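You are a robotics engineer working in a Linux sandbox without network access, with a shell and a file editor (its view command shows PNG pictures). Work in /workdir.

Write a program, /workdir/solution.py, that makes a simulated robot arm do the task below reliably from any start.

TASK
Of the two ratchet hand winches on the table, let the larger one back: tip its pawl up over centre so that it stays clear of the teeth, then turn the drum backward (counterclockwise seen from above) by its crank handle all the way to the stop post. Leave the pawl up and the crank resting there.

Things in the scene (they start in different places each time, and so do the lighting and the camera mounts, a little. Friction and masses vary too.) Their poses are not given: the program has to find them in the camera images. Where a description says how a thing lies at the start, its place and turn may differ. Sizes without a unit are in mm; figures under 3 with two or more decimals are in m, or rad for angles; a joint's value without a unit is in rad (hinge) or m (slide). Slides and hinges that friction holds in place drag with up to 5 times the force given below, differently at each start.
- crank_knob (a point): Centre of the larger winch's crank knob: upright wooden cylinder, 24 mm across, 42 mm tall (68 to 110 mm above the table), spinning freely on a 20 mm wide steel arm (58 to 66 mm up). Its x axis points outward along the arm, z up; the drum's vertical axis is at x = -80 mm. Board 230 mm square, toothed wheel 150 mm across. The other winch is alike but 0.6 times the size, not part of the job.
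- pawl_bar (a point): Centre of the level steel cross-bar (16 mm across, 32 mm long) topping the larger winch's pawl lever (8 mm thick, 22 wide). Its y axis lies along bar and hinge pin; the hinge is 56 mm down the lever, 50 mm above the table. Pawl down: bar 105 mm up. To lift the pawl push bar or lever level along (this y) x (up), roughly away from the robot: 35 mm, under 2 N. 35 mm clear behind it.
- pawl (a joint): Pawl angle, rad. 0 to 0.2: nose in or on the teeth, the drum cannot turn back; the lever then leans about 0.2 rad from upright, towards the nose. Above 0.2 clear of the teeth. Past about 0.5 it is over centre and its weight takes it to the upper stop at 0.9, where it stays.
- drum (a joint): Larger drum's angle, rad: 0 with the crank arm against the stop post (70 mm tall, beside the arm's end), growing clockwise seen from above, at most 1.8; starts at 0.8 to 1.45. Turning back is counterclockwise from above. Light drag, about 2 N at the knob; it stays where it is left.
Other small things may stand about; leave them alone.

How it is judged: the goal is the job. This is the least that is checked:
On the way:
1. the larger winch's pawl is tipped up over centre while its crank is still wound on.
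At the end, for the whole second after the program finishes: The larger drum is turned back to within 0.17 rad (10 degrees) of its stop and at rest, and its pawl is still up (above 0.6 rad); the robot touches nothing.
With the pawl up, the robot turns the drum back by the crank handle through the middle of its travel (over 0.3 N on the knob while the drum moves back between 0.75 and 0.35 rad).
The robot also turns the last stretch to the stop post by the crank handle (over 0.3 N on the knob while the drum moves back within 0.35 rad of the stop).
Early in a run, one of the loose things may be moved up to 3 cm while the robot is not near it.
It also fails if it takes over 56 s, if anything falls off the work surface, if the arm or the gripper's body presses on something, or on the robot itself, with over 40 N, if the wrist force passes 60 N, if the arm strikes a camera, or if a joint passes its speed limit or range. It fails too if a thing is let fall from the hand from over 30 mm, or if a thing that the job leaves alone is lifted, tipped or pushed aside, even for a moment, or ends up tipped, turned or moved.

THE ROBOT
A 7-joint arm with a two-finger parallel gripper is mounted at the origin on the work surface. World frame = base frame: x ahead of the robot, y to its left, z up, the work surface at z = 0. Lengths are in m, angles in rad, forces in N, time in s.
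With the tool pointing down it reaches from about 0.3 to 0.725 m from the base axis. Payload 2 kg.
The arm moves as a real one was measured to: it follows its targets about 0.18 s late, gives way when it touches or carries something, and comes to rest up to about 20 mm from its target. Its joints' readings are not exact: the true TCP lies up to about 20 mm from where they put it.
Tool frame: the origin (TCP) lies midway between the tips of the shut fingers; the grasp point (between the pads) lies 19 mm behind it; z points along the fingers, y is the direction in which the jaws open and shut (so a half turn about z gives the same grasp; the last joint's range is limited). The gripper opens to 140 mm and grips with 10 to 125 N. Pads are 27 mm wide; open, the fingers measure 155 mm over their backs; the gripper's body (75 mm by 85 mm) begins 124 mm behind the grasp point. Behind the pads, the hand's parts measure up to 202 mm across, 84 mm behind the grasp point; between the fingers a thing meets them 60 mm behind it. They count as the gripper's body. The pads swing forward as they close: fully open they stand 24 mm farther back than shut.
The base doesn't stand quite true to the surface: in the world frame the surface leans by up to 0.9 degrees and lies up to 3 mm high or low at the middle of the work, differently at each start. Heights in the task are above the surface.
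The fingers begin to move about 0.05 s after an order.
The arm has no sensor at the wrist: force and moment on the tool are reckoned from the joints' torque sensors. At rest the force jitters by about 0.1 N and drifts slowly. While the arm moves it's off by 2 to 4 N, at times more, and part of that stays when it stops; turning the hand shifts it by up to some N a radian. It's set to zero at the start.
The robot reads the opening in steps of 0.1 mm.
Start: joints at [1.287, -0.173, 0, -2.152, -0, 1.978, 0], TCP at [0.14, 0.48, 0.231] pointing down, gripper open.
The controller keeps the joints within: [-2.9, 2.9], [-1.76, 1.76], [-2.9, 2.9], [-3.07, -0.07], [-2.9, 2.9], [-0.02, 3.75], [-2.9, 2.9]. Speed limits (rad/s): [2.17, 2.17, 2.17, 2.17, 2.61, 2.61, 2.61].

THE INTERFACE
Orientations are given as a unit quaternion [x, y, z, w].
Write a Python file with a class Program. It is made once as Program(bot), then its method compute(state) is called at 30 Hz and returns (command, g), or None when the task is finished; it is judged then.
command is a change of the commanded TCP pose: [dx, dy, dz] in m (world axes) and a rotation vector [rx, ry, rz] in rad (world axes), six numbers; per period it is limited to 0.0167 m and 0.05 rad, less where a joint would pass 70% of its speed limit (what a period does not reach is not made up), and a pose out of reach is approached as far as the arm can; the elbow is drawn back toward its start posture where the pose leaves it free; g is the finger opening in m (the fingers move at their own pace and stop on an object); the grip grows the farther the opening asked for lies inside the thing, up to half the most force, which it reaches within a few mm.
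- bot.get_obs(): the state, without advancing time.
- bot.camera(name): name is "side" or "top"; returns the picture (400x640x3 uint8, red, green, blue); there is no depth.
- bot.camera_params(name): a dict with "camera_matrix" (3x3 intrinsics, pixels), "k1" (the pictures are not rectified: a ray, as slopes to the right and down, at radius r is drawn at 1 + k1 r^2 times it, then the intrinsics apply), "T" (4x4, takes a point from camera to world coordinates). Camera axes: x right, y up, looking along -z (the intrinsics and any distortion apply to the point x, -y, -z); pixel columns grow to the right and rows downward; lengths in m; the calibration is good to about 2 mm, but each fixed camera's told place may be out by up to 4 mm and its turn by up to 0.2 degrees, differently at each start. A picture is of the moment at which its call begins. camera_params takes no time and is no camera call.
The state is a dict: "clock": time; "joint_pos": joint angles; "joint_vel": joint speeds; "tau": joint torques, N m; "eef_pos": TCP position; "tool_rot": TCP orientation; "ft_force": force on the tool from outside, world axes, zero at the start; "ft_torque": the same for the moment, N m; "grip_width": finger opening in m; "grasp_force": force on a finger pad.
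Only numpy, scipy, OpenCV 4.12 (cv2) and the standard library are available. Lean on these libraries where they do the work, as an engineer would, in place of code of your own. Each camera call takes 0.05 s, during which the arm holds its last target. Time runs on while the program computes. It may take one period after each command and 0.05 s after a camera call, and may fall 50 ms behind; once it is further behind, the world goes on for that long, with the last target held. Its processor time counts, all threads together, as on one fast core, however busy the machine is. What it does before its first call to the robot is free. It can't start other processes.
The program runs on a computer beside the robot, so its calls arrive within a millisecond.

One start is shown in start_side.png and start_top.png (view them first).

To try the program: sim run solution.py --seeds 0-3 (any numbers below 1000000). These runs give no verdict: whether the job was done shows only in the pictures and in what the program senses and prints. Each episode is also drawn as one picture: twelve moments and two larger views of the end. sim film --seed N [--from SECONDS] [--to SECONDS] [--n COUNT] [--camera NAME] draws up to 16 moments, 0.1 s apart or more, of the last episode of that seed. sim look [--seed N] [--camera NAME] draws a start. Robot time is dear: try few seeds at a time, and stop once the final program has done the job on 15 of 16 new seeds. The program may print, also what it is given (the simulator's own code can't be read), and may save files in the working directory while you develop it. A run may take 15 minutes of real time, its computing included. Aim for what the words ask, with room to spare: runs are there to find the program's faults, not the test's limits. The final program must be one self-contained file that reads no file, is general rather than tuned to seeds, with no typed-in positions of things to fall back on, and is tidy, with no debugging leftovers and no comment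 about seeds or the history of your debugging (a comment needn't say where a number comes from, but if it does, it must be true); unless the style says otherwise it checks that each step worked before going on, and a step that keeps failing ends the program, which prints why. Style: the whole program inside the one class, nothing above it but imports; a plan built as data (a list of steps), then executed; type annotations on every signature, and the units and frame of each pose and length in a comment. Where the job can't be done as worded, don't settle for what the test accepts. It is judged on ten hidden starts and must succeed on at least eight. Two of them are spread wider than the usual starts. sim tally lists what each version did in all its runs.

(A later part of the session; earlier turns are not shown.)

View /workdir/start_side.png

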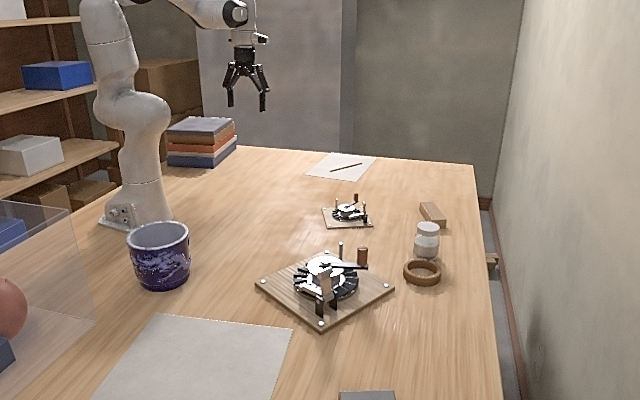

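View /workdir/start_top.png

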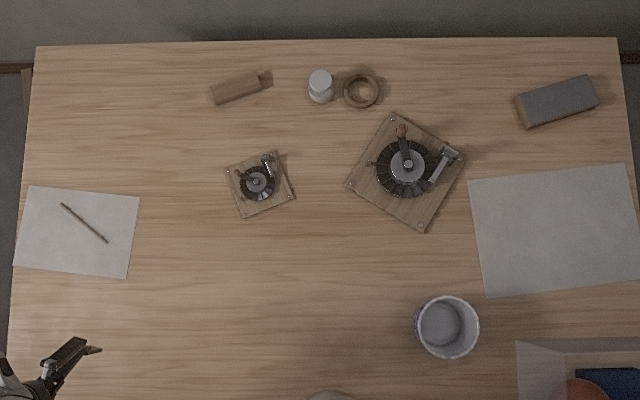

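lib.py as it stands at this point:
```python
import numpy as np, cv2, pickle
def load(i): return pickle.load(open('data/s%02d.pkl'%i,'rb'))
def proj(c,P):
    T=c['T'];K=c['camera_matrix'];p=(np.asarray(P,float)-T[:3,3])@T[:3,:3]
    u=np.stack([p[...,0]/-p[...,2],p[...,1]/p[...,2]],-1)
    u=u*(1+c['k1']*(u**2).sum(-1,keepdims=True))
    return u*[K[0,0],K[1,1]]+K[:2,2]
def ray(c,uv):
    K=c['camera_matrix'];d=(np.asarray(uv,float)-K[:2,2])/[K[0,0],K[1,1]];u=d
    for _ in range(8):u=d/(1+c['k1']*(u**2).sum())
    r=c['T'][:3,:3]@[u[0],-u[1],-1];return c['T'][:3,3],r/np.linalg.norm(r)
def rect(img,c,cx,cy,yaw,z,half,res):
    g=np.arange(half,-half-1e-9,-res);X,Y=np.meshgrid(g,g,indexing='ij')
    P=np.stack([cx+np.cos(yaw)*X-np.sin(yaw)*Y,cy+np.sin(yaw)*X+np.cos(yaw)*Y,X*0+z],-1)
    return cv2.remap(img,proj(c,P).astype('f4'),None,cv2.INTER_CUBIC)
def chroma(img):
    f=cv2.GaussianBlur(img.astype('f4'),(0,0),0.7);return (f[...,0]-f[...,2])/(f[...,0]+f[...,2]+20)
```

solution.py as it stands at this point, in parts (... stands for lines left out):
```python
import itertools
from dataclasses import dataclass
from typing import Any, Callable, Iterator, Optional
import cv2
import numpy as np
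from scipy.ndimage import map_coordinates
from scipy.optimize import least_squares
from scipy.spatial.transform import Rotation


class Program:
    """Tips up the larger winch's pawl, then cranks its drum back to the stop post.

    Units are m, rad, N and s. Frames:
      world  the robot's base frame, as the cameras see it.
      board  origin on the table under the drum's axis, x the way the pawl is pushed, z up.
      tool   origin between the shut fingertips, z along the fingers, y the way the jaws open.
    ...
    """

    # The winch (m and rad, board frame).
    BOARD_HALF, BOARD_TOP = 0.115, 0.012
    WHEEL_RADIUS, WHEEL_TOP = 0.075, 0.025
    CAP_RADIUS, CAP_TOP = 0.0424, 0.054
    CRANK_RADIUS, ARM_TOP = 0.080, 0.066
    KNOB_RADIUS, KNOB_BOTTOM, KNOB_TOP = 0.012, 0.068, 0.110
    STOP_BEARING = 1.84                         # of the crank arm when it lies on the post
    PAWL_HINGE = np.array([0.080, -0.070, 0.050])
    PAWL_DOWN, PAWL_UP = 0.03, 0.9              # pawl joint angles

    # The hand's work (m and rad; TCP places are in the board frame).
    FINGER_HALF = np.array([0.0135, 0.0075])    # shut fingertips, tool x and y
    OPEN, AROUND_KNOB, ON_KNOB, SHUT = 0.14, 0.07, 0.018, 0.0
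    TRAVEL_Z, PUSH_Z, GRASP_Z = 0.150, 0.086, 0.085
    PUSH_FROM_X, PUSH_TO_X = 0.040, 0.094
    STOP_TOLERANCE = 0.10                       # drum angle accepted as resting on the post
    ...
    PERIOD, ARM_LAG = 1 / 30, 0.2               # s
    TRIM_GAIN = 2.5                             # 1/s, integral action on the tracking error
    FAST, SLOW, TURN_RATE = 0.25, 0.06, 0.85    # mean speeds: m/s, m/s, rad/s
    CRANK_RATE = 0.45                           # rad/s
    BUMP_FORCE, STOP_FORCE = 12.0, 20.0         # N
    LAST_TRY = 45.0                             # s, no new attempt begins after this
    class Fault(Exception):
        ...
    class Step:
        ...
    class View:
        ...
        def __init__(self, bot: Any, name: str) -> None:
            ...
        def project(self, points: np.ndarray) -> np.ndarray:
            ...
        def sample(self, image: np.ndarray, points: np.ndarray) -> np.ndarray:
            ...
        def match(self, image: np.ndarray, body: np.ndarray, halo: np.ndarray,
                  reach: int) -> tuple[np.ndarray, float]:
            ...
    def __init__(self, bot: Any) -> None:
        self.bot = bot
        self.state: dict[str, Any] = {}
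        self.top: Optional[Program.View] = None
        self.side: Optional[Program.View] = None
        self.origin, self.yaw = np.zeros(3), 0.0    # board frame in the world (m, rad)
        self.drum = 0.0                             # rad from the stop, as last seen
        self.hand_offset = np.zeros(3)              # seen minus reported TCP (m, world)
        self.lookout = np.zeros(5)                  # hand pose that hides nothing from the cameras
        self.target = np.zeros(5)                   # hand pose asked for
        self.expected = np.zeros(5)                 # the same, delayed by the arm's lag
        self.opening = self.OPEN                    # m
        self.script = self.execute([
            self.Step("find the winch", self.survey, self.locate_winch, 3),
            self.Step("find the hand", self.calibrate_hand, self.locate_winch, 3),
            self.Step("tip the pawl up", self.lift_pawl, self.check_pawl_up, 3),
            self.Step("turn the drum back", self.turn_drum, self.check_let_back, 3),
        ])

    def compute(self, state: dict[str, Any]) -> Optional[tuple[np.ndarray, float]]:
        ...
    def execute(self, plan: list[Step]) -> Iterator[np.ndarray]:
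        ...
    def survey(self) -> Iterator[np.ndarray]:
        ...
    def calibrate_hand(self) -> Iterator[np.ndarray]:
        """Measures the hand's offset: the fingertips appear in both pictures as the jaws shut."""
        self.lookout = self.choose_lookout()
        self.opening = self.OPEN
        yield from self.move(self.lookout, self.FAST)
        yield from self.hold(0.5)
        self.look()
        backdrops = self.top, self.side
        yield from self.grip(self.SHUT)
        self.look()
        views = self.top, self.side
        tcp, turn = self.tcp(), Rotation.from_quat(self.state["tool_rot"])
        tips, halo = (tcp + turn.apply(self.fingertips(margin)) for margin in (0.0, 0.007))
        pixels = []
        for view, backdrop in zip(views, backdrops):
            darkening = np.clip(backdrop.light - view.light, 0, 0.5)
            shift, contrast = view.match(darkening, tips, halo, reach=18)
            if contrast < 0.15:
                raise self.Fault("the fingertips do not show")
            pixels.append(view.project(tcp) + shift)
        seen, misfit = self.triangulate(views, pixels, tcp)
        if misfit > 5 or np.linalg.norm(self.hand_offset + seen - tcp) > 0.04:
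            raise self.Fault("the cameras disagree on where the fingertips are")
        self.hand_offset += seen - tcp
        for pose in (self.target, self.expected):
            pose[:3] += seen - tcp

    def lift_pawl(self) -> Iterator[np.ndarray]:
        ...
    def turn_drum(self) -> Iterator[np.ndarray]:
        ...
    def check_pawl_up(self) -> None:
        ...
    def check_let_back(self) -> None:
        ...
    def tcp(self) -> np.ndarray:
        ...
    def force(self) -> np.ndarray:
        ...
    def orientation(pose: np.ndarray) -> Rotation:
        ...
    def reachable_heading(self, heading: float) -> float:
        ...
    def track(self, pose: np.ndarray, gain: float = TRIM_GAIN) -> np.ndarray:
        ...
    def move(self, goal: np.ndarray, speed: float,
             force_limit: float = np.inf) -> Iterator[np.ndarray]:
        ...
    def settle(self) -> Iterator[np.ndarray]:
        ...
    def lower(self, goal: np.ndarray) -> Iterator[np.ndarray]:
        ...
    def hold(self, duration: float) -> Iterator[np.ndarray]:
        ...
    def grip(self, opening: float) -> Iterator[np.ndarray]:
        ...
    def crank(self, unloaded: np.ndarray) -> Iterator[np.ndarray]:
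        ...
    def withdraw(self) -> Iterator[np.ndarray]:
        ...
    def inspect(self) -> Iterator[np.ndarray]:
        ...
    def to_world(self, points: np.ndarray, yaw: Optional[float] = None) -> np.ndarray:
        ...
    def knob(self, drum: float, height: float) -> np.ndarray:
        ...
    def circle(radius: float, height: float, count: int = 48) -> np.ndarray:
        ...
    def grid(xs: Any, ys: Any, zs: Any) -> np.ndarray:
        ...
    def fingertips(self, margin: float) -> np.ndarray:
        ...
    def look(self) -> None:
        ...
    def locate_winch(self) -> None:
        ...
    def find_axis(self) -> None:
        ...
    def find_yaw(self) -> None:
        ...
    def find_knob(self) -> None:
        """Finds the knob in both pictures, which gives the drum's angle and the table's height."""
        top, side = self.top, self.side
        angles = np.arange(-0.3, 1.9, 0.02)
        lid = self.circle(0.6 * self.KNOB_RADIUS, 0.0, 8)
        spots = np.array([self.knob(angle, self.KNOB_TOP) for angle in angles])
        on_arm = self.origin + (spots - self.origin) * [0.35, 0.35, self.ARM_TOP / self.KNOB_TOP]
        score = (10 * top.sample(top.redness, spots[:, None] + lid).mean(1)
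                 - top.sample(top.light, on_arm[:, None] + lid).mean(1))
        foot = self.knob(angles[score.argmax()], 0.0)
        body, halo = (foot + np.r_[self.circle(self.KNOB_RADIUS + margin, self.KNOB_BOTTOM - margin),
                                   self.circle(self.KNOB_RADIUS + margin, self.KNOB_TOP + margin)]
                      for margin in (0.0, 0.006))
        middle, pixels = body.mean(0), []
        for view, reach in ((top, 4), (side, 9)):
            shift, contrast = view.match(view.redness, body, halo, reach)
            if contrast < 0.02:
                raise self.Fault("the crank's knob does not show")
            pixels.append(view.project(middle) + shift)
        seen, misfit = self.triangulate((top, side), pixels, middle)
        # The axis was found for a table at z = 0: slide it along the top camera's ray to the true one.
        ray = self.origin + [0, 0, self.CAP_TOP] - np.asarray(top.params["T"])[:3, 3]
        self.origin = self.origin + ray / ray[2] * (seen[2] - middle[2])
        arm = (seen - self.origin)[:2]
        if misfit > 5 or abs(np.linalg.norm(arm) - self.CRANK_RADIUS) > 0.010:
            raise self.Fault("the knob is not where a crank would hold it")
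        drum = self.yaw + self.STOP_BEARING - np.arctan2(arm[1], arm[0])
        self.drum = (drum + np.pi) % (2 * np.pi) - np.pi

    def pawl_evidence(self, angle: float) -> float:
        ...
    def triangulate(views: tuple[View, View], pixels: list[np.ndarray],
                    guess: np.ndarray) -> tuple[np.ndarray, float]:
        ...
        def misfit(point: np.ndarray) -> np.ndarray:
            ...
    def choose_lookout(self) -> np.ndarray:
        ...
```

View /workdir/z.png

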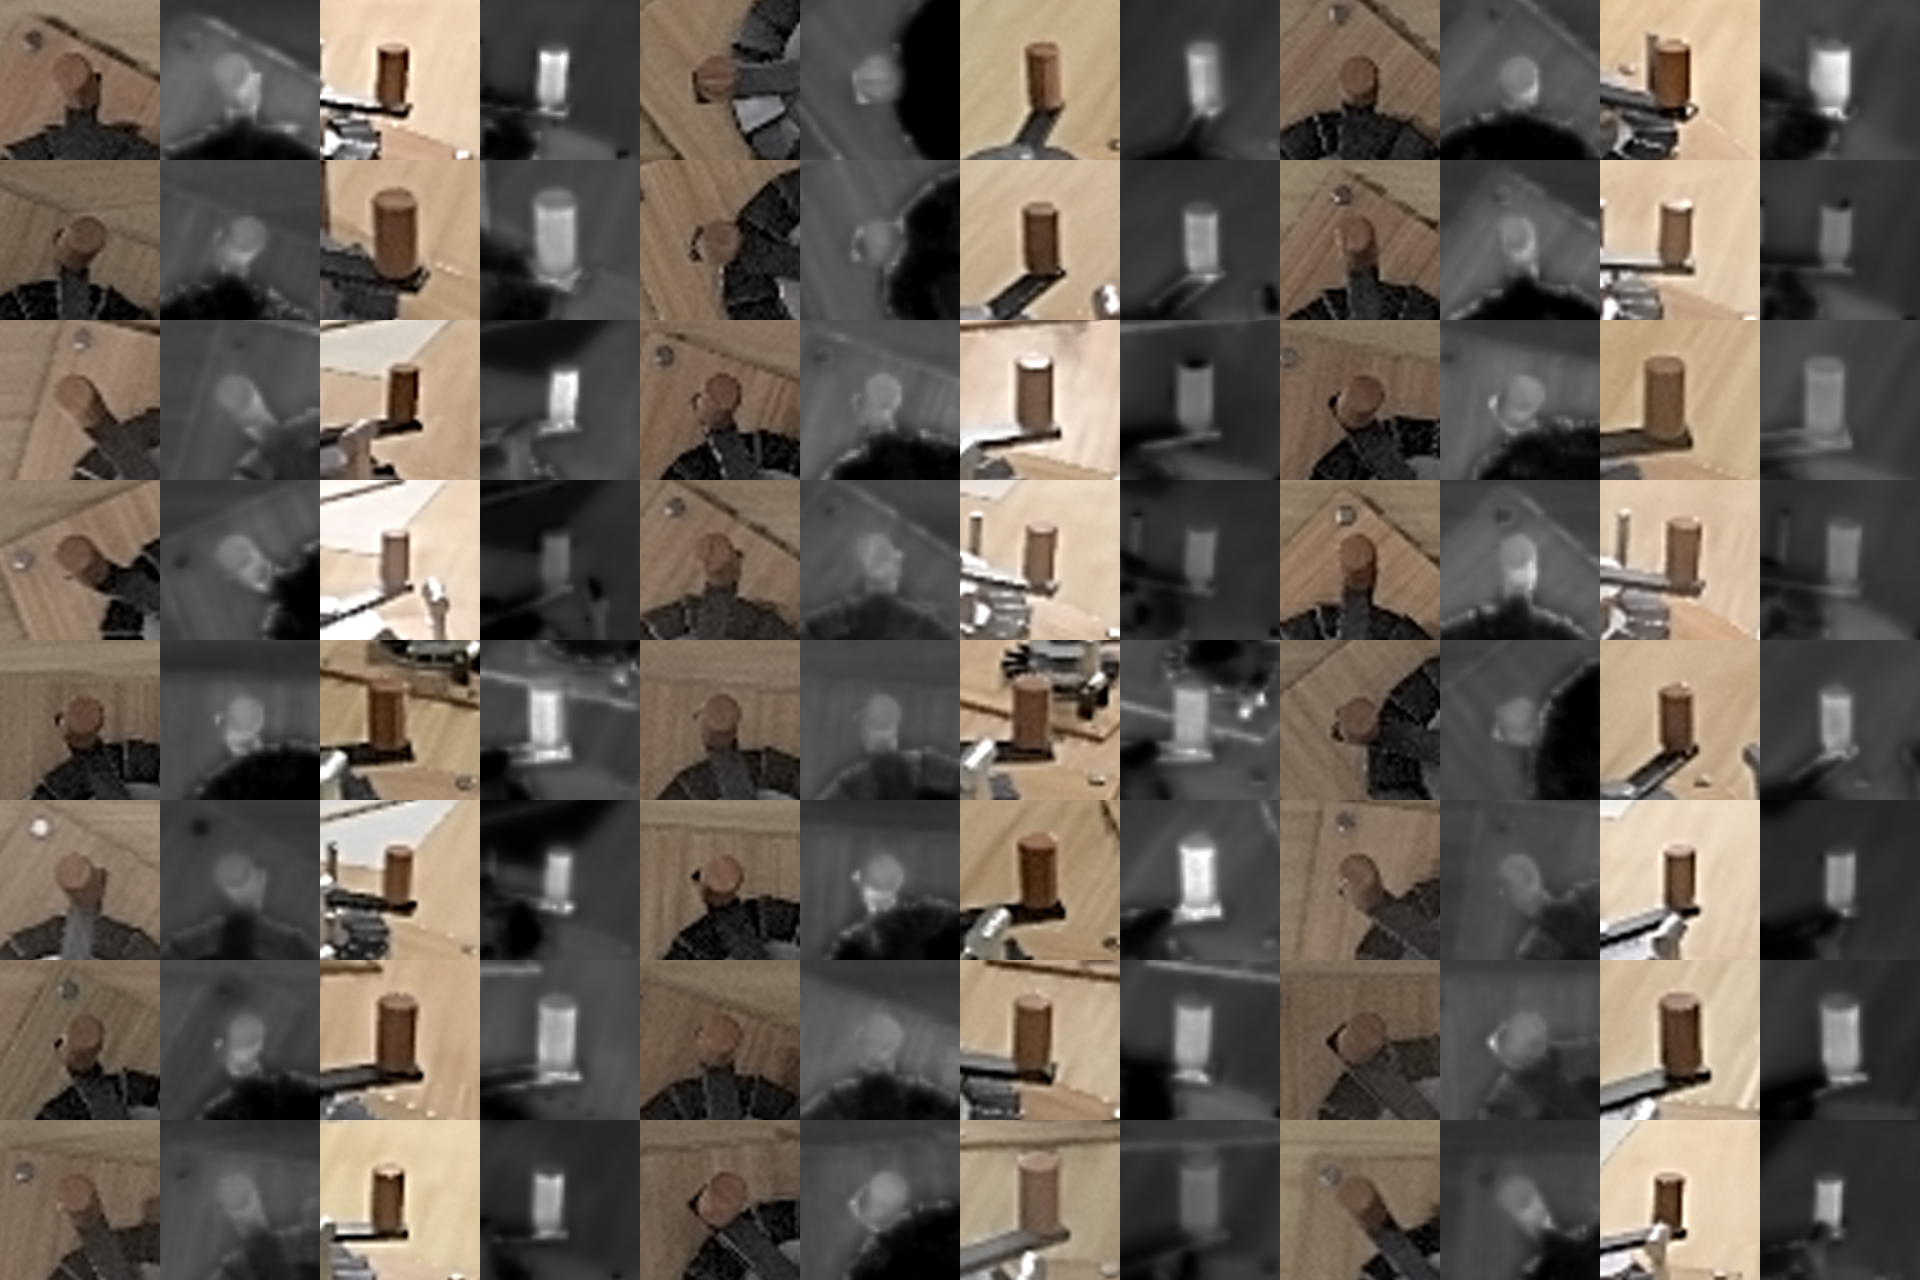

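```bash
cd /workdir; python3 - <<'E'
s=open('solution.py').read()
s=s.replace("""    KNOB_RADIUS, KNOB_BOTTOM, KNOB_TOP = 0.012, 0.068, 0.110
""","""    KNOB_RADIUS, KNOB_TOP = 0.012, 0.110
    KNOB_RED = (0.063, 0.107)                   # heights that look red: the lid is pale, colour bleeds
""")
s=s.replace("""self.circle(self.KNOB_RADIUS + margin, self.KNOB_BOTTOM - margin)""","self.circle(self.KNOB_RADIUS + margin, self.KNOB_RED[0] - margin)").replace("margin, self.KNOB_TOP + margin)","margin, self.KNOB_RED[1] + margin)")
s=s.replace("""((top, 4), (side, 9)):
            shift, contrast = view.match(view.redness, body, halo, reach)
            if contrast < 0.02:""","""((top, 6), (side, 10)):
            wood = np.median(view.sample(view.redness, foot + self.circle(0.04, self.KNOB_TOP)))
            shift, contrast = view.match(np.maximum(view.redness, wood), body, halo, reach)
            if contrast < 0.012:""")
s=s.replace("misfit > 5","misfit > 8")
open('solution.py','w').write(s)
E
python3 off.py 0 24
cat > mkdev.py <<'E'
import sys
s=open('solution.py').read().replace('class Program:','class Base:').replace('Program.View','Base.View')
s+='''

import pickle, time
class Rec:
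    def __init__(s,b): s.b=b; s.shots=[]
    def camera_params(s,n): return s.b.camera_params(n)
    def camera(s,n):
        im=s.b.camera(n); s.shots.append((n,im,s.b.get_obs())); return im
class Program(Base):
    def __init__(s,bot):
        s.raw=bot; super().__init__(Rec(bot)); s.log=[]; s.ex=[]; s.loc=[]
    def snap(s,tag): s.ex.append((tag,s.raw.camera('side'),s.state,s.tcp(),s.target.copy()))
    def locate_winch(s):
        super().locate_winch(); s.loc.append((len(s.bot.shots),s.origin.copy(),s.yaw,s.drum))
        print('t %.1f origin'%s.state['clock'],(s.origin*1e3).round(1),'yaw %.1f drum %.2f'%(np.degrees(s.yaw),s.drum),'off',(s.hand_offset*1e3).round(1))
    def lower(s,g):
        s.snap('above'); yield from super().lower(g); s.snap('low')
    def crank(s,u):
        s.t0=s.state['clock']; yield from super().crank(u); s.snap('cranked')
    def compute(s,st):
        r=super().compute(st); s.log.append(dict(st,tcp=s.tcp(),target=s.target.copy(),g=s.opening))
        if r is None:
            pickle.dump(dict(log=s.log,shots=s.bot.shots,ex=s.ex,loc=s.loc,cam={n:s.raw.camera_params(n) for n in ('top','side')}),open('data/r_%d.pkl'%time.time_ns(),'wb'))
        return r
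'''
if len(sys.argv)>1: s+=open(sys.argv[1]).read()
open('dev.py','w').write(s)
E
python3 mkdev.py; sim run dev.py --seeds 12
```

```text
0 [605.7 188.1   4.8] -30.0 1.43 [(array([-2.2,  0. ]), 0.04), (array([-1.5, -1.8]), 0.095)] [-120.  150.  160.] 0.06
1 [447.6 -62.2  -4.9] 36.5 0.82 [(array([-1.8, -1.2]), 0.034), (array([2.5, 1. ]), 0.075)] [ 60. 150. 160.] 0.05
2 [440.2  49.   -1.2] -46.0 1.26 [(array([-1.5,  0. ]), 0.038), (array([-1.2,  0.2]), 0.097)] [ 60. 150. 160.] 0.05
3 [ 491.7 -256.8   -3.9] -28.0 1.45 [(array([0.2, 1. ]), 0.035), (array([-0.5,  1.8]), 0.063)] [ 60. 150. 160.] 0.05
4 [ 411.  -145.1   -9.3] 24.5 0.86 [(array([-2.2, -0.5]), 0.016), (array([1.2, 2.8]), 0.067)] [ 60. 150. 160.] 0.05
5 [558.9  93.9   0.6] -28.5 1.19 [(array([-0.2,  0.5]), 0.032), (array([-0.8, -0.2]), 0.039)] [-30. 150. 160.] 0.05
6 [540.3 168.3  -1.8] -13.0 0.89 [(array([-0.2,  1.5]), 0.032), (array([0.5, 0. ]), 0.103)] [-90. 150. 160.] 0.05
7 [ 559.7 -147.9    1.4] -14.5 1.13 [(array([-0.2,  0. ]), 0.028), (array([-0.8, -0.5]), 0.036)] [-120.  180.  160.] 0.05
8 [ 507.7 -249.6    1.7] -13.5 1.1 [(array([1.5, 1.2]), 0.025), (array([-3.5,  0. ]), 0.04)] [  0. 180. 160.] 0.05
9 [564.2 187.9  -5.7] 19.5 1.12 [(array([0.5, 1. ]), 0.036), (array([-0.8,  1.8]), 0.039)] [-90. 150. 160.] 0.05
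10 [557.7 177.9   6.8] -31.5 1.45 [(array([-2.2, -1. ]), 0.033), (array([ 0.8, -2.8]), 0.037)] [  0. 150. 160.] 0.05
11 [598.7  71.2  -2.7] -39.0 1.23 [(array([-1. ,  0.5]), 0.047), (array([1.5, 0. ]), 0.04)] [-60. 150. 160.] 0.05
12 [ 467.7 -120.8    2.1] -5.5 1.37 [(array([1. , 1.2]), 0.041), (array([-3. , -0.2]), 0.083)] [ 60. 150. 160.] 0.05
13 [522.9 -90.    0.3] -5.0 1.46 [(array([-0.5,  0.5]), 0.031), (array([-2.2,  0. ]), 0.058)] [-60. 150. 160.] 0.06
14 [449.7 -67.3  -5.4] 40.5 1.15 [(array([-0.5, -2. ]), 0.028), (array([1.2, 2. ]), 0.064)] [-30. 180. 160.] 0.06
15 [509.7 261.8  -3.5] -28.0 1.47 [(array([-3.5, -1. ]), 0.03), (array([1. , 0.2]), 0.083)] [-60. 210. 160.] 0.05
16 [ 458.9 -156.9    0.9] 1.5 1.33 [(array([ 3.8, -1. ]), 0.046), (array([0.8, 1.2]), 0.107)] [ 60. 180. 160.] 0.05
17 [596.9  74.    0.3] -6.5 0.82 [(array([-0.2,  0.5]), 0.024), (array([-0.2, -0.2]), 0.062)] [-120.  150.  160.] 0.05
18 [ 623.6 -157.4    5. ] -27.0 0.89 [(array([0.5, 0.5]), 0.037), (array([-0.8, -2. ]), 0.067)] [ 30. 210. 160.] 0.05
19 [ 501.5 -119.2   -2.8] -20.0 1.44 [(array([-0.8,  0.2]), 0.026), (array([-1.2,  1. ]), 0.069)] [-90. 180. 160.] 0.06
20 [ 513.  -267.    -0.2] 0.5 1.08 [(array([-0.8, -1. ]), 0.027), (array([0.2, 0. ]), 0.076)] [  0. 180. 160.] 0.06
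21 [567.6 100.2  -3.1] -17.0 1.27 [(array([-1.2,  0. ]), 0.026), (array([-2.5,  1.5]), 0.074)] [ 30. 150. 160.] 0.05
22 [ 523.3 -234.4    8.2] 8.5 1.15 [(array([-0.5,  0. ]), 0.036), (array([ 0., -4.]), 0.031)] [-120.  180.  190.] 0.05
23 [600.  233.2   4.1] -1.5 1.11 [(array([0.5, 1. ]), 0.04), (array([-3. , -0.5]), 0.067)] [-60. 150. 160.] 0.05
seed 12: ran (26.33 s, 0.05 s of it while the program computed)
  peaks (forces smoothed over 0.04 s; joint_speed as a share of its limit): {'wrist_N': 21.59, 'joint_speed': 0.74}
  printed:
    t 0.1 origin [ 467.7 -120.8    1.9] yaw -6.0 drum 1.36 off [0. 0. 0.]
    t 4.0 origin [ 467.7 -120.8    2.2] yaw -6.0 drum 1.37 off [-10.3   6.8  -3.4]
    t 11.7 origin [ 467.7 -120.8    2. ] yaw -6.0 drum 1.36 off [-10.3   6.8  -3.4]
    t 24.9 origin [ 467.7 -122.8    2.1] yaw -6.0 drum -0.02 off [-10.3   6.8  -3.4]
    Done: pawl up, drum seen -0.02 rad from its stop.
seed 12 drawn, picture: /workdir/pics/film_26_12.png
1 run
```

```bash
cd /workdir; mv data/r_*.pkl data/R12.pkl; cat > v.py <<'E'
import sys
from lib import *
np.set_printoptions(precision=1,suppress=True,linewidth=200)
r=pickle.load(open(sys.argv[1],'rb'));_,o,yaw,dr=r['loc'][1]
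c,s=np.cos(yaw),np.sin(yaw);R=np.array([[c,-s,0],[s,c,0],[0,0,1]])
for l in r['log'][110::6]:
    p=(l['tcp']-o)@R;t=(l['target'][:3]-o)@R
    print('%.1f'%l['clock'],p*1e3,(p-t)*1e3,'ang %.2f r %.1f'%(1.84-np.arctan2(p[1],p[0]),1e3*np.hypot(*p[:2])),l['ft_force']@R,'%.1f %.0f'%(l['grip_width']*1e3,l['grasp_force']))
E
cat > w.py <<'E'
import sys
from lib import *
rows=[]
for f in sys.argv[1:]:
    r=pickle.load(open(f,'rb'));o=[];_,org,yaw,dr=r['loc'][1]
    def crop(im,cam,P,z,mark=None):
        c=proj(cam,P);im=cv2.warpAffine(im[...,::-1].copy(),np.c_[np.eye(2)*z,120-c*z],(240,240),flags=cv2.INTER_CUBIC)
        if mark is not None:cv2.circle(im,tuple(((proj(cam,mark)-c)*z+120).round().astype(int).tolist()),2,(0,255,0),-1)
        return im
    off=r['log'][-1]['tcp']-r['log'][-1]['eef_pos']
    n,im,st=r['shots'][4];o.append(crop(im,r['cam'][n],st['eef_pos'],3,st['eef_pos']+off))
    for tag,im,st,tcp,tg in r['ex'][:5][1:]:o.append(crop(im,r['cam']['side'],tcp,3,tcp))
    while len(o)<5:o.append(o[0]*0)
    for k in (7,-2,-1):
        n,im,st=r['shots'][min(k,len(r['shots'])-1)];o.append(crop(im,r['cam'][n],org+[0,0,.06],2))
    cv2.putText(o[0],f[5:-4],(5,20),0,.7,(0,255,255),2)
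    rows.append(np.hstack(o))
cv2.imwrite('z.png',np.vstack(rows))
E
python3 v.py data/R12.pkl; python3 w.py data/R12.pkl
```

View /workdir/pics/film_26_12.png

View /workdir/z.png

```text
3.9 [ 49.3 160.2 156.2] [ 5.3  4.7 -3.5] ang 0.57 r 167.6 [-1.  -0.1 -0.2] 0.0 0
4.2 [ 38.7 165.9 152.6] [ 5.2 18.5 -3.3] ang 0.50 r 170.3 [-1.7  0.1 -0.4] 0.0 0
4.4 [ 44.  155.2 153. ] [ 8.7 65.7 -1.3] ang 0.55 r 161.3 [-2.4  4.6 -1. ] 0.0 0
4.6 [ 55.5  95.9 151. ] [18.  82.1 -1.3] ang 0.79 r 110.9 [-2.1  3.7 -0.4] 0.0 0
4.8 [ 47.   -8.4 155. ] [ 7.6 40.7  4.4] ang 2.02 r 47.8 [-0.3  0.3  1.3] 0.0 0
5.0 [ 26.4 -79.5 157.7] [-13.6  -9.5   7.7] ang 3.09 r 83.8 [-3.  -4.4  0.3] 0.0 0
5.2 [ 24.5 -84.6 156.4] [-15.5 -14.6   6.4] ang 3.13 r 88.0 [-3.4 -2.7  0.4] 0.0 0
5.4 [ 33.  -46.9 150.7] [-7.  23.1  0.7] ang 2.80 r 57.3 [-1.3 -0.3 -0.4] 0.0 0
5.6 [ 37.  -36.  145.1] [-3.  34.  -4.9] ang 2.61 r 51.6 [-2.1  1.  -0.1] 0.0 0
5.8 [ 39.5 -54.3 146. ] [-0.5 15.7 -4. ] ang 2.78 r 67.1 [-2.9  1.  -0.9] 0.0 0
6.0 [ 41.1 -70.5 149. ] [ 1.1 -0.5 -0.8] ang 2.88 r 81.6 [-1.1  0.9  0.7] 0.0 0
6.2 [ 42.6 -73.4 150.1] [ 2.6 -3.4  8.4] ang 2.88 r 84.9 [-0.7  1.1  0.5] 0.0 0
6.4 [ 41.6 -71.4 145.4] [ 1.6 -1.4 19.7] ang 2.88 r 82.6 [0.6 0.  0.4] 0.0 0
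6.6 [ 42.1 -73.3 131.1] [ 2.1 -3.3 23.7] ang 2.89 r 84.5 [-0.8 -0.7  1.2] 0.0 0
6.8 [ 41.6 -75.4 107.5] [ 1.6 -5.4 15.2] ang 2.91 r 86.2 [ 0.1 -0.6  1.5] 0.0 0
7.0 [ 40.1 -73.8  87.5] [ 0.1 -3.8  1.5] ang 2.91 r 84.0 [0.6 1.5 0.9] 0.0 0
7.2 [ 39.5 -71.9  80.8] [-0.5 -1.9 -5.2] ang 2.91 r 82.0 [-1.4  0.5  0.4] 0.0 0
7.4 [ 40.4 -71.3  80.8] [ 0.4 -1.3 -5.2] ang 2.89 r 81.9 [-1.9 -0.3  1. ] 0.0 0
7.6 [ 41.5 -70.7  82.9] [ 1.5 -0.7 -3.1] ang 2.88 r 82.0 [-1.9 -0.5  1. ] 0.0 0
7.8 [ 43.1 -70.3  86.1] [ 3.1 -0.3  0.1] ang 2.86 r 82.4 [-2.1 -0.4  0.2] 0.0 0
8.0 [ 43.9 -69.9  87.6] [3.9 0.1 1.6] ang 2.85 r 82.5 [-1.7 -1.1  0.5] 0.0 0
8.2 [ 43.6 -69.4  87.2] [3.6 0.6 1.2] ang 2.85 r 82.0 [-1.6 -0.9  0. ] 0.0 0
8.5 [ 42.4 -68.7  86.1] [-1.2  1.3  0.1] ang 2.86 r 80.7 [-1.6 -1.2  0. ] 0.0 0
8.7 [ 42.6 -67.6  85.9] [-10.1   2.4  -0.1] ang 2.85 r 79.9 [-2.  -0.8  0.3] 0.0 0
8.9 [ 45.3 -65.5  87.3] [-19.6   4.5   1.3] ang 2.81 r 79.6 [-4.5 -0.1 -0. ] 0.0 0
9.1 [ 58.7 -66.   91.2] [-18.8   4.    5.2] ang 2.68 r 88.3 [-3.8  1.9  1.6] -0.0 0
9.3 [ 75.5 -67.5  89.9] [-12.3   2.5   3.9] ang 2.57 r 101.3 [-1.7 -0.7  1.7] -0.0 0
9.5 [ 87.3 -69.2  86.7] [-0.1 -0.   0.3] ang 2.51 r 111.4 [-7.5 -1.3  5.4] -0.0 4
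9.7 [ 87.3 -69.5  87.1] [-0.1 -0.2  0.7] ang 2.51 r 111.6 [-5.3 -0.6  4.6] -0.0 3
9.9 [ 87.4 -69.5  87.1] [ 0.6 -0.2 -5.4] ang 2.51 r 111.6 [-5.6 -0.6  4.6] -0.0 3
10.1 [ 87.4 -69.6  87.6] [  3.5  -0.  -28.4] ang 2.51 r 111.8 [-4.5 -0.6 -0.5] -0.0 1
10.3 [ 91.9 -72.1 100.7] [ 10.8  -2.2 -40.2] ang 2.51 r 116.8 [-2.2  1.4 -4.3] -0.0 0
10.5 [ 92.3 -72.9 135.5] [ 12.5  -3.8 -14.6] ang 2.51 r 117.6 [-1.5 -0.4 -0.4] -0.0 0
10.7 [ 87.6 -71.4 162.1] [ 13.6 -39.   10.5] ang 2.52 r 113.0 [-1.7 -1.2  1.2] -0.0 0
10.9 [ 76.8 -45.4 160.9] [ 13.7 -81.9   6.3] ang 2.37 r 89.2 [-2.  -6.1  0.7] -0.0 0
11.1 [ 66.1  41.3 153.1] [ 14.5 -66.5  -4.5] ang 1.28 r 78.0 [ 0.8 -0.6 -0. ] 0.0 0
11.3 [ 43.8 137.2 153. ] [ -0.8 -14.7  -6.5] ang 0.58 r 144.1 [-2.4  4.6 -0.6] -0.0 0
11.5 [ 24.2 174.3 158. ] [-19.8  18.9  -1.7] ang 0.41 r 176.0 [-3.4  1.9  1.3] -0.0 0
11.7 [ 30.1 164.8 159.1] [-14.1  10.   -0.6] ang 0.45 r 167.5 [-1.7  1.5  0. ] -0.0 0
12.0 [ 34.8 153.5 159.5] [-15.3  24.3   2. ] ang 0.49 r 157.4 [-2.2  2.9  1.1] 34.9 0
12.2 [ 44.8 136.1 154.2] [-15.4  51.6   0.4] ang 0.59 r 143.3 [-1.9  3.8 -0. ] 70.0 0
12.4 [ 65.8  82.8 151.8] [-3.1 36.6  1.2] ang 0.94 r 105.8 [-1.5  0.5 -0.7] 70.0 0
12.6 [ 69.4  19.2 152.4] [ -1.7 -17.5   2.6] ang 1.57 r 72.0 [-3.5 -3.3 -0.3] 70.0 0
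12.8 [ 68.7   9.7 152.5] [ -2.4 -27.    2.7] ang 1.70 r 69.4 [-3.5 -1.   0.6] 70.0 0
13.0 [ 73.5  46.  152.7] [2.4 9.3 2.9] ang 1.28 r 86.7 [-2.   2.4 -0.3] 70.0 0
13.2 [ 73.8  61.1 151.6] [ 2.7 24.4  1.8] ang 1.15 r 95.8 [-3.3  2.5  0.3] 70.0 0
13.4 [ 72.4  52.4 150. ] [ 1.3 15.7  0.2] ang 1.21 r 89.3 [-3.2  2.  -0.1] 70.0 0
13.6 [ 71.2  40.8 149.5] [ 0.2  4.1 -0.3] ang 1.32 r 82.1 [-3.7  0.7  0.6] 70.0 0
13.8 [ 70.8  34.9 149.5] [-0.3 -1.8  3.9] ang 1.38 r 79.0 [-2.7  1.2  0.9] 70.0 0
14.0 [ 70.8  34.8 147.4] [-0.3 -1.9 15.4] ang 1.38 r 78.9 [-2.2  0.8  1.8] 70.0 0
14.2 [ 68.7  34.9 137.4] [-2.4 -1.8 23.2] ang 1.37 r 77.0 [-2.6  0.2  1.7] 70.0 0
14.4 [ 67.1  34.8 118.4] [-4.  -1.9 21.1] ang 1.36 r 75.6 [-2.4 -0.   1.2] 70.0 0
14.6 [67.8 34.5 96.4] [-3.3 -2.2 10. ] ang 1.37 r 76.0 [-2.2  0.9  0.3] 70.0 0
14.8 [69.2 34.9 81.7] [-1.9 -1.8 -3.1] ang 1.37 r 77.5 [-0.9 -0.4  0.4] 70.0 0
15.0 [69.5 35.6 79.1] [-1.6 -1.1 -5.6] ang 1.37 r 78.0 [-1.8 -0.2  0.9] 70.0 0
15.2 [70.4 35.5 79.9] [-0.7 -1.2 -4.9] ang 1.37 r 78.8 [-2.5 -0.4  0.1] 70.0 0
15.4 [72.6 35.  82. ] [ 1.5 -1.7 -2.8] ang 1.39 r 80.6 [-2.3  0.5 -0.5] 70.0 0
15.6 [73.8 35.3 84.1] [ 2.7 -1.4 -0.7] ang 1.39 r 81.8 [-2.7  1.5 -0.1] 70.0 0
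15.8 [74.3 36.  85.2] [ 3.2 -0.8  0.5] ang 1.39 r 82.6 [-3.   1.1 -0.2] 70.0 0
16.1 [74.4 36.4 85.4] [ 3.3 -0.3  0.6] ang 1.38 r 82.8 [-3.5  0.9 -0.7] 67.6 0
16.3 [72.8 37.2 85.9] [1.7 0.5 1.1] ang 1.37 r 81.8 [-5.7 -0.9 -1.1] 20.8 57
16.5 [72.5 37.  86. ] [ 3.  -2.9  1.2] ang 1.37 r 81.4 [-1.7  0.7 -2.1] 20.7 62
16.7 [72.5 37.2 86. ] [ 6.7 -8.9  1.2] ang 1.37 r 81.5 [-1.8 -1.8 -2.1] 20.7 62
16.9 [72.  38.5 85.9] [ 10.8 -13.2   1.1] ang 1.35 r 81.6 [-2.1 -2.7 -0.4] 20.7 62
17.1 [69.4 43.5 85.8] [ 13.2 -13.3   0.9] ang 1.28 r 81.9 [-0.7 -3.3 -2.2] 20.7 62
17.3 [65.9 49.4 85.7] [ 15.1 -12.1   0.8] ang 1.20 r 82.3 [-1.1 -3.  -4.4] 20.7 62
17.5 [62.4 54.2 85.7] [ 17.5 -11.5   0.8] ang 1.12 r 82.7 [-0.5 -1.9 -3.6] 20.7 62
17.7 [58.2 59.3 85.6] [ 19.5 -10.1   0.7] ang 1.05 r 83.1 [ 1.1 -2.4 -3. ] 20.7 62
17.9 [53.2 64.6 85.5] [20.9 -8.1  0.6] ang 0.96 r 83.6 [ 0.4 -1.  -3.2] 20.7 62
18.1 [47.6 69.3 85.3] [22.  -6.1  0.4] ang 0.87 r 84.1 [ 1.   0.6 -3.8] 20.7 62
18.3 [41.4 73.8 85.2] [22.6 -4.   0.3] ang 0.78 r 84.6 [ 1.1  2.2 -4.1] 20.7 62
18.5 [34.7 77.6 85.1] [22.9 -1.9  0.2] ang 0.69 r 85.0 [ 1.6  2.  -3.4] 20.7 61
18.7 [27.6 80.9 84.9] [22.9  0.5  0. ] ang 0.60 r 85.5 [ 2.8  1.2 -4.3] 20.7 62
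18.9 [20.1 83.4 84.8] [22.6  2.5 -0.1] ang 0.51 r 85.8 [ 2.4  2.9 -3. ] 20.7 61
19.1 [12.2 85.2 84.7] [21.9  4.5 -0.2] ang 0.41 r 86.1 [ 2.5  3.1 -3.6] 20.7 61
19.3 [ 4.  86.2 84.5] [19.8  5.8 -0.4] ang 0.32 r 86.3 [ 1.7  5.9 -3.4] 20.7 62
19.5 [-3.8 86.4 84.4] [15.6  6.  -0.5] ang 0.23 r 86.5 [ 1.9  5.5 -4. ] 20.7 62
19.7 [-9.  86.2 84.3] [13.9  6.5 -0.6] ang 0.16 r 86.7 [ 1.2  2.8 -4.5] 20.7 62
19.9 [-12.8  85.8  84.2] [13.6  7.1 -0.7] ang 0.12 r 86.7 [ 1.4  3.  -4.4] 20.7 62
20.1 [-16.5  85.1  84.2] [13.3  7.6 -0.7] ang 0.08 r 86.7 [ 0.3  3.2 -4.6] 20.7 62
20.3 [-20.2  84.3  84.1] [13.   8.  -0.8] ang 0.03 r 86.7 [ 2.2  3.9 -4. ] 20.7 62
20.5 [-21.3  83.9  84.1] [15.2  9.  -0.8] ang 0.02 r 86.6 [ 3.7  6.2 -5.5] 20.7 62
20.7 [-21.4  84.   84.2] [18.4 10.5 -0.7] ang 0.02 r 86.7 [ 5.   7.1 -6.5] 20.7 61
20.9 [-21.5  84.   84.2] [21.5 12.3 -0.7] ang 0.02 r 86.8 [ 6.5  7.2 -7.6] 20.7 61
21.1 [-21.6  84.1  84.2] [24.3 14.4 -0.7] ang 0.02 r 86.8 [ 7.6  7.5 -8.7] 20.7 61
21.3 [-21.7  84.   84.3] [27.  16.7 -0.6] ang 0.02 r 86.8 [ 9.1  8.2 -9.3] 20.7 61
21.5 [-21.8  84.   84.3] [29.5 19.2 -0.6] ang 0.02 r 86.8 [10.3  9.2 -9.7] 20.7 61
21.7 [-21.9  84.   84.3] [31.7 22.  -0.6] ang 0.01 r 86.8 [ 11.4  10.  -10.2] 20.7 61
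21.9 [-21.9  83.9  84.4] [33.8 24.9 -0.5] ang 0.01 r 86.7 [ 12.2  11.3 -10.9] 20.7 61
22.1 [-22.   83.9  84.4] [35.1 26.9 -0.5] ang 0.01 r 86.7 [ 13.3  12.9 -11.5] 20.7 61
22.3 [-22.   83.9  84.4] [32.5 25.  -0.4] ang 0.01 r 86.7 [ 13.7  13.3 -11.7] 20.7 61
22.5 [-21.9  84.   84.5] [17.3 13.4 -0.2] ang 0.01 r 86.8 [ 12.8  11.2 -11.9] 20.7 61
22.7 [-21.2  84.5  84.5] [ 7.8  6.  -0. ] ang 0.02 r 87.1 [ 5.1  4.9 -6.8] 20.7 62
22.9 [-21.1  84.6  84.5] [ 7.9  6.1 -0. ] ang 0.02 r 87.2 [ 2.9  1.7 -5.6] 20.7 62
23.1 [-24.1  84.7  84.7] [4.9 6.3 0.1] ang -0.01 r 88.1 [-2.7  0.1 -0. ] 63.9 0
23.3 [-24.2  84.8  85. ] [ 4.8  6.3 -1.1] ang -0.01 r 88.2 [-2.2  0.  -0.5] 70.0 0
23.5 [-25.7  84.2  85.9] [  3.3   5.7 -19.9] ang -0.03 r 88.0 [-1.7  0.1 -0.9] 70.0 0
23.7 [-27.7  82.2 100. ] [  1.3   3.7 -32.8] ang -0.06 r 86.7 [-1.4  1.3 -2.3] 70.0 0
23.9 [-26.6  80.4 132. ] [  2.4   1.9 -17.4] ang -0.05 r 84.6 [-1.  1.  0.] 70.0 0
24.1 [-26.2  78.9 157.9] [-11.  -14.1   6.3] ang -0.05 r 83.1 [-1.   0.2 -0.3] 70.0 0
24.3 [-21.   78.3 162.8] [-40.5 -51.3   6.5] ang 0.01 r 81.0 [-1.5 -4.1  0.6] 70.0 0
24.5 [ -0.9 116.3 167.7] [-44.3 -38.5   8. ] ang 0.26 r 116.3 [-1.9  0.3  1.9] 70.0 0
24.7 [ 29.6 170.1 162.7] [-14.4  14.7   3. ] ang 0.44 r 172.6 [-1.3  3.9  2.5] 70.0 0
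```

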